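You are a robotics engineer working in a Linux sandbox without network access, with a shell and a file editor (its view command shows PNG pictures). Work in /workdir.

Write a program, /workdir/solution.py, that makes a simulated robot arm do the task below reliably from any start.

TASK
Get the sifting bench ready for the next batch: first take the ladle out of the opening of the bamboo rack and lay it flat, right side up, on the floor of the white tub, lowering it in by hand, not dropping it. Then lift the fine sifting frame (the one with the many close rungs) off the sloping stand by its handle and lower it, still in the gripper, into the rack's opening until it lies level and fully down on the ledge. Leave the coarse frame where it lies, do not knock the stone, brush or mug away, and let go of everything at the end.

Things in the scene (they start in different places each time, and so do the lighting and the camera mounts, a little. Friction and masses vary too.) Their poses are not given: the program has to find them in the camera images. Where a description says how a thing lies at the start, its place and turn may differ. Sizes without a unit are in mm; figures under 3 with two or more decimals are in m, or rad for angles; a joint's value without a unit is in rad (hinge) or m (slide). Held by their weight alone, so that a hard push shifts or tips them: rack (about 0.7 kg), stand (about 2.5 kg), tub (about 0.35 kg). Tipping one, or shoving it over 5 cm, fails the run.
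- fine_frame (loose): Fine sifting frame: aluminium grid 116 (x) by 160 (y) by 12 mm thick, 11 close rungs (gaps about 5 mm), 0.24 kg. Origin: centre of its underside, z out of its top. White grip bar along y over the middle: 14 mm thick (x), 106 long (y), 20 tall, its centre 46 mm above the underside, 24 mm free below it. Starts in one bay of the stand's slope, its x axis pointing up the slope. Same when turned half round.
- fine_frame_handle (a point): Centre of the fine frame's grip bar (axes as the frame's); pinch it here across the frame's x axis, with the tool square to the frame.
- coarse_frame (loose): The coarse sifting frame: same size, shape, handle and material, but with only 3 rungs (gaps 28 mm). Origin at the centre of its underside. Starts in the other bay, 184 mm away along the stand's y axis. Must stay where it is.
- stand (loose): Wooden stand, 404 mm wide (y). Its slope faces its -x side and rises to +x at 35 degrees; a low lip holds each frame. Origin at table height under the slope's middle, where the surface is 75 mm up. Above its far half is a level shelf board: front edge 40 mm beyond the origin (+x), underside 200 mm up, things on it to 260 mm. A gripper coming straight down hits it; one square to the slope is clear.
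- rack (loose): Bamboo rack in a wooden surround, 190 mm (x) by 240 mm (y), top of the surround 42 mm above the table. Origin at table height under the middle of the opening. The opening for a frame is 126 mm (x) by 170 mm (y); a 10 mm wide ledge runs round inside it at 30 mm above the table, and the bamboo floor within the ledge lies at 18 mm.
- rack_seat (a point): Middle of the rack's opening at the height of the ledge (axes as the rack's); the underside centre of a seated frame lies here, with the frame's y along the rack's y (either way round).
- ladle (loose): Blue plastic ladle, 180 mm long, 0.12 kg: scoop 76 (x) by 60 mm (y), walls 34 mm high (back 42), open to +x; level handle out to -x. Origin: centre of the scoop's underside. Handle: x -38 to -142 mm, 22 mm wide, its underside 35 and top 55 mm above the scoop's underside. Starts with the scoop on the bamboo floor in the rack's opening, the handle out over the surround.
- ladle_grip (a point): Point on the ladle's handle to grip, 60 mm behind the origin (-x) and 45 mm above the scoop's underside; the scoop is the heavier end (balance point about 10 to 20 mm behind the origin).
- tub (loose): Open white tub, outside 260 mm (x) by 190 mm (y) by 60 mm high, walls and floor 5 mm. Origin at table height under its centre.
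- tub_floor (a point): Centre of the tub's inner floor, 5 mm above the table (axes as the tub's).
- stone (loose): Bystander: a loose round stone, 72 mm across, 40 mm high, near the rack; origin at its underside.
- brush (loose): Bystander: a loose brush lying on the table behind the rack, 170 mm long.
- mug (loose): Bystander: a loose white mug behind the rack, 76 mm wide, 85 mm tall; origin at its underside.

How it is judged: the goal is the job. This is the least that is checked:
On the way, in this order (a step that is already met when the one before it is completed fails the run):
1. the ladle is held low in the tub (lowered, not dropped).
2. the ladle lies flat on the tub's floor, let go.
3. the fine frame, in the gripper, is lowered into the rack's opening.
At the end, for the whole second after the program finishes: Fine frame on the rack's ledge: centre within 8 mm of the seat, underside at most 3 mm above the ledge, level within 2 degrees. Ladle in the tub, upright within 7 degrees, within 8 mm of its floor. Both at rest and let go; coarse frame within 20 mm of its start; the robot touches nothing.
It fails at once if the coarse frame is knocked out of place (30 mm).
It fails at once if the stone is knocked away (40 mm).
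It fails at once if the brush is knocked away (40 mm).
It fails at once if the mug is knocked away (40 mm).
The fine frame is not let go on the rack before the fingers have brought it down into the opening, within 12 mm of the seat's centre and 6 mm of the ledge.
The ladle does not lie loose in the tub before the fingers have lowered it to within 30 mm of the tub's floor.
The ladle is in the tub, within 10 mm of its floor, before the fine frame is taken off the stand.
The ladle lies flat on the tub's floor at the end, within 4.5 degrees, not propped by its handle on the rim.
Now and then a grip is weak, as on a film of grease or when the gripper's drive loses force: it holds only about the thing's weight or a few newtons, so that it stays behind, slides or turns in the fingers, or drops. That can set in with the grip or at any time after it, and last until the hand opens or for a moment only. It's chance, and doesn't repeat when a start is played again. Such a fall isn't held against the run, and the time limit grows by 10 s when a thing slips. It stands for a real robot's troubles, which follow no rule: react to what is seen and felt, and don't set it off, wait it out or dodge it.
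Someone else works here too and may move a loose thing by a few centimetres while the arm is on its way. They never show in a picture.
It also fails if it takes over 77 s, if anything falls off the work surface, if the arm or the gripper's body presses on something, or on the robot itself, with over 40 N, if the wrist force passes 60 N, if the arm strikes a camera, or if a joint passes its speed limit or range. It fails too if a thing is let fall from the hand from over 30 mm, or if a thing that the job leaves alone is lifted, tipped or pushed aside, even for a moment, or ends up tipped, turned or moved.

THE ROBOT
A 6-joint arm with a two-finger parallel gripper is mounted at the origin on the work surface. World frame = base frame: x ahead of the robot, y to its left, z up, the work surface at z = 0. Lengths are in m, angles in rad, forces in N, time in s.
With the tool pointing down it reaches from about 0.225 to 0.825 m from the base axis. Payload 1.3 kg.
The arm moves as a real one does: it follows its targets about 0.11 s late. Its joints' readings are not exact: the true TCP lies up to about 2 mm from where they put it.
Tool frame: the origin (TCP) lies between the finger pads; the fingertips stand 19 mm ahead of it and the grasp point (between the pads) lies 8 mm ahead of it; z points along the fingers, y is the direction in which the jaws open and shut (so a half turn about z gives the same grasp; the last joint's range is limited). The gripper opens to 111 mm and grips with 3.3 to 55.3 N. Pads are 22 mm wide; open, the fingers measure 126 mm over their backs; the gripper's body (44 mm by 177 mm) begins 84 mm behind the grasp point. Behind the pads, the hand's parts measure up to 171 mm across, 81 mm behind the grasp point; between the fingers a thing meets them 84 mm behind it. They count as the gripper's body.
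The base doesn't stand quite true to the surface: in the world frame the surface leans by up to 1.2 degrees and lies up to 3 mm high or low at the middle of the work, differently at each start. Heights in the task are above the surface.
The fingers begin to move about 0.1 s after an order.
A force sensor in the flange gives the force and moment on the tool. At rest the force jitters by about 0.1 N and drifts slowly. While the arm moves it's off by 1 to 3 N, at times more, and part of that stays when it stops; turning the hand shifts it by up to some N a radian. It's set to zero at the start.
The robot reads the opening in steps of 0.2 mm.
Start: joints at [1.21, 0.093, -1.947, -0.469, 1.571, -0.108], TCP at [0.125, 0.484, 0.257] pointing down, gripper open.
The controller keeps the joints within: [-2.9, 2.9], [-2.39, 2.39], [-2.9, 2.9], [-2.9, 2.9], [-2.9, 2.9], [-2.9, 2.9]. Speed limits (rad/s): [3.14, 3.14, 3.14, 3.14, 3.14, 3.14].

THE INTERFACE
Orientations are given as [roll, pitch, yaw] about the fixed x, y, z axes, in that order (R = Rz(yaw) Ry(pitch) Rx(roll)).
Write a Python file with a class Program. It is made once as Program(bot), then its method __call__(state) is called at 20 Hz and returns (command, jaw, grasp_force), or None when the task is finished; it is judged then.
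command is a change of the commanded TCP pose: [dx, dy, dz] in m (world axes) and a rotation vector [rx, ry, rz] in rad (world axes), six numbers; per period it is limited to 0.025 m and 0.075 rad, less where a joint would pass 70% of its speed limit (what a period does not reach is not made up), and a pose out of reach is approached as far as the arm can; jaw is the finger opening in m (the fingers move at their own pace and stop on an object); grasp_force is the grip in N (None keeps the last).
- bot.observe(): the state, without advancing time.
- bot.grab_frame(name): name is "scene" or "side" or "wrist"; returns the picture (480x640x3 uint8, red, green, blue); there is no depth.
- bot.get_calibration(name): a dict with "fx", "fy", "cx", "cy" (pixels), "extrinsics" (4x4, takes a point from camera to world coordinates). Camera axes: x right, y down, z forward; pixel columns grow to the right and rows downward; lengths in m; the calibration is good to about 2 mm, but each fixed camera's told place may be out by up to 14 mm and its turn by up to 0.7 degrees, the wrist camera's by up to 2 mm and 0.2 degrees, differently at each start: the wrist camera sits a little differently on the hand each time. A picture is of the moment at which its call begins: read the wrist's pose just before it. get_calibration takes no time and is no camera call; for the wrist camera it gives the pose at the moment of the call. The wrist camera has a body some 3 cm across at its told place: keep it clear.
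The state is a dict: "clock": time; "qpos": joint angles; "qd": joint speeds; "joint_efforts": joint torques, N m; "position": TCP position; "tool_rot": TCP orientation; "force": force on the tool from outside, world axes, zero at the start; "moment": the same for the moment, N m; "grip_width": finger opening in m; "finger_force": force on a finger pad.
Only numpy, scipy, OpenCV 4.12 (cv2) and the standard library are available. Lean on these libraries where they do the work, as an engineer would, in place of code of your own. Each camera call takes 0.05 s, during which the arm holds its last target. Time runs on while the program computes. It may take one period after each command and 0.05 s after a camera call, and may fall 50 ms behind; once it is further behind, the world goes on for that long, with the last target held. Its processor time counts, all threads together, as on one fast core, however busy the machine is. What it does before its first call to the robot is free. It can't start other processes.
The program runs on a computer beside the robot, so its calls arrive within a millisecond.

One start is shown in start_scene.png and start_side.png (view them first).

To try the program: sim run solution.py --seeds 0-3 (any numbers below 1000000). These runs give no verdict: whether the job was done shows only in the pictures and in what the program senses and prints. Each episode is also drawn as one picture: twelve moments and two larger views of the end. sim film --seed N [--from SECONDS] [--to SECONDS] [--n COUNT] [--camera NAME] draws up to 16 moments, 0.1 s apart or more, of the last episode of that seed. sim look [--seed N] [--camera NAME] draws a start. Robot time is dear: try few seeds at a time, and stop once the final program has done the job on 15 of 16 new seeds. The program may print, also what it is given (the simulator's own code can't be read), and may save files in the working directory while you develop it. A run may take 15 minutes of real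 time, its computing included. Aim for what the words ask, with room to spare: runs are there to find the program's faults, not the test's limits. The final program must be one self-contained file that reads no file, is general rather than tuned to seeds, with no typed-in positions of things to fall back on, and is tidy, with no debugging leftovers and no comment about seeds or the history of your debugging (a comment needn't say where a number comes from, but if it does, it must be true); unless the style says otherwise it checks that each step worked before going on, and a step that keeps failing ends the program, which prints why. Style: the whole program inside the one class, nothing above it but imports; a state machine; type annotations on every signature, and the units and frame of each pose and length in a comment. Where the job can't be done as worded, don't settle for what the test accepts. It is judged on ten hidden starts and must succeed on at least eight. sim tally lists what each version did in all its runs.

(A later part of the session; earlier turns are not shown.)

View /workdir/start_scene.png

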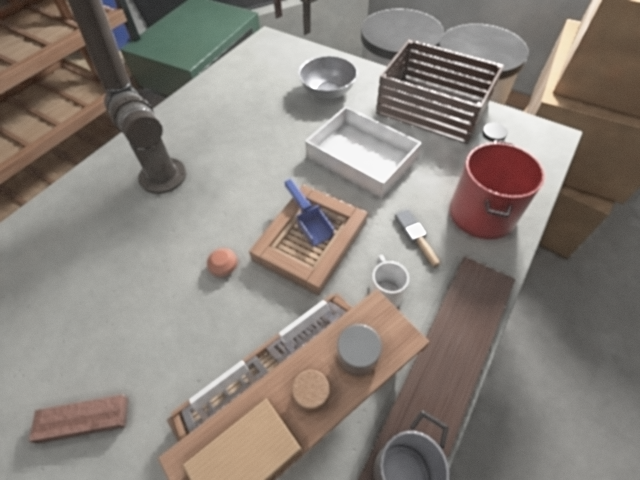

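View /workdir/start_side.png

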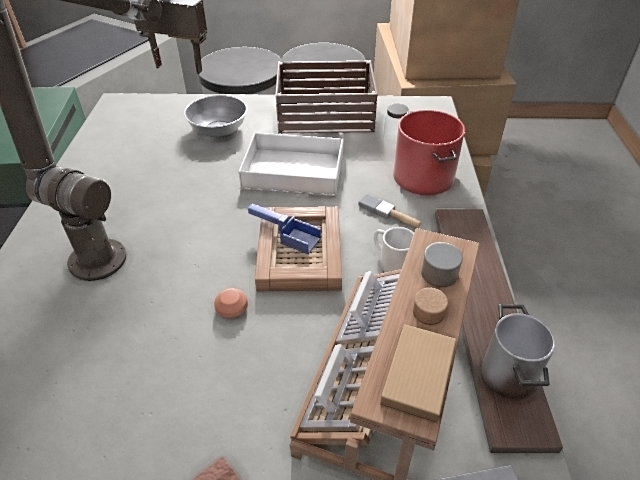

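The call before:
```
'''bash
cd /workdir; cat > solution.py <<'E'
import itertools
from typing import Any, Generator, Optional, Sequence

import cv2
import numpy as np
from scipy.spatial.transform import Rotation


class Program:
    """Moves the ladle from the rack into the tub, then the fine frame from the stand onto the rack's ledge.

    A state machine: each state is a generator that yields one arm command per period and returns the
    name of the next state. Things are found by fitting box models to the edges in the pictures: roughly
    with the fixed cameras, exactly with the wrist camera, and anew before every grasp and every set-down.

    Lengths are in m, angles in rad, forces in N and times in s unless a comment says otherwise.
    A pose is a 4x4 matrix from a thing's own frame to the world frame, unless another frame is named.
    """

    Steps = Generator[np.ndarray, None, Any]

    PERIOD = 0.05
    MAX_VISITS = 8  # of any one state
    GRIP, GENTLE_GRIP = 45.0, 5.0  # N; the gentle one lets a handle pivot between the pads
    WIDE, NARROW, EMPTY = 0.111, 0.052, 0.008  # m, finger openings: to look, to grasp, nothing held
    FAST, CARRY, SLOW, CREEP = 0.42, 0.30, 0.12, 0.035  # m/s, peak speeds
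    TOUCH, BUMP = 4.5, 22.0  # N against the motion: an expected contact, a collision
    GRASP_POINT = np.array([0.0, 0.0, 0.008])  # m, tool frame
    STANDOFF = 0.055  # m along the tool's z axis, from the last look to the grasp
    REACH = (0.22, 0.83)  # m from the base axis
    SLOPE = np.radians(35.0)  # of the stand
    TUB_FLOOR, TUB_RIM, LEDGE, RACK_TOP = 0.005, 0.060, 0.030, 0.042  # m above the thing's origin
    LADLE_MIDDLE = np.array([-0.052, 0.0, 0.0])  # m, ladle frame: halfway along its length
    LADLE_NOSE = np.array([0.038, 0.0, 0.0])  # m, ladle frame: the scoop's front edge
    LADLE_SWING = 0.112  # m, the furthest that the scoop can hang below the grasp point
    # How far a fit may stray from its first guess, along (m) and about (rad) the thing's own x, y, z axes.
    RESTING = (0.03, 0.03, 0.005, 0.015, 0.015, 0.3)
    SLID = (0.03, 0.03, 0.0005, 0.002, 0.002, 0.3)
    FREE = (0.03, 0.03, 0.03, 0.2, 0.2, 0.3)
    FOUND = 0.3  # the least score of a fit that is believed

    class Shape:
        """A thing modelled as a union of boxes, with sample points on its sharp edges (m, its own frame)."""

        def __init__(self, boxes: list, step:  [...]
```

```text
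0 [array([0.5036, 0.1083, 0.04  ]), array([0.5194, 0.0964, 0.04  ])] [(0.48, '[425.3 432.8   0. ] [ 0.   0.  -6.2]'), (0.5, '[ 539.5 -283.7   -0. ] [  0.    0.  -23.7]')] 1.32
1 [array([0.4513, 0.0451, 0.04  ]), array([0.4494, 0.0363, 0.04  ])] [(0.54, '[433.7 333.8  -0. ] [0.  0.  3.2]'), (0.51, '[ 587.8 -292.    -0. ] [  0.    0.  -17.4]')] 1.14
2 [array([0.4419, 0.1446, 0.04  ]), array([0.4577, 0.1464, 0.04  ])] [(0.55, '[502.5 403.2   0. ] [ 0.   0.  -4.8]'), (0.46, '[ 556. -277.   -0.] [  0.    0.  -32.3]')] 1.33
3 [array([0.4637, 0.0216, 0.04  ]), array([0.4655, 0.0166, 0.04  ])] [(0.44, '[464.7 405.8  -0. ] [0.  0.  3.2]'), (0.47, '[ 603.5 -266.    -0. ] [  0.    0.  -27.3]')] 1.18
4 [array([0.4396, 0.1464, 0.04  ]), array([0.4376, 0.1548, 0.04  ])] [(0.54, '[541.7 400.7  -0. ] [ 0.   0.  -0.1]'), (0.49, '[ 573.1 -268.7    0. ] [  0.    0.  -31.5]')] 1.28
5 [array([0.4698, 0.0538, 0.04  ]), array([0.4639, 0.0679, 0.04  ])] [(0.47, '[490.8 358.2   0. ] [ 0.   0.  -3.3]'), (0.53, '[ 501.4 -329.5   -0. ] [  0.   0. -37.]')] 1.13
6 [array([0.4739, 0.113 , 0.04  ]), array([0.4642, 0.1323, 0.04  ])] [(0.56, '[439.4 413.4   0. ] [ 0.   0.  -4.4]'), (0.59, '[ 616.3 -292.     0. ] [ 0.   0.  -9.9]')] 1.19
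7 [array([0.4251, 0.1219, 0.04  ]), array([0.4278, 0.1365, 0.04  ])] [(0.58, '[542. 421.   0.] [ 0.   0.  -1.9]'), (0.5, '[ 517.8 -278.2    0. ] [  0.    0.  -21.9]')] 1.17
8 [array([0.4754, 0.0602, 0.04  ]), None] [(0.51, '[416.6 391.9  -0. ] [ 0.   0.  -3.2]'), (0.5, '[ 601.8 -306.8    0. ] [  0.    0.  -22.1]')] 1.22
9 [array([0.4451, 0.0662, 0.04  ]), array([0.4464, 0.0675, 0.04  ])] [(0.54, '[420.4 430.4  -0. ] [ 0.   0.  -2.4]'), (0.51, '[ 571.3 -271.6    0. ] [  0.   0. -24.]')] 1.05
0.5657081462269015 [0.7408772501213895, 0.09005799073369655]
```

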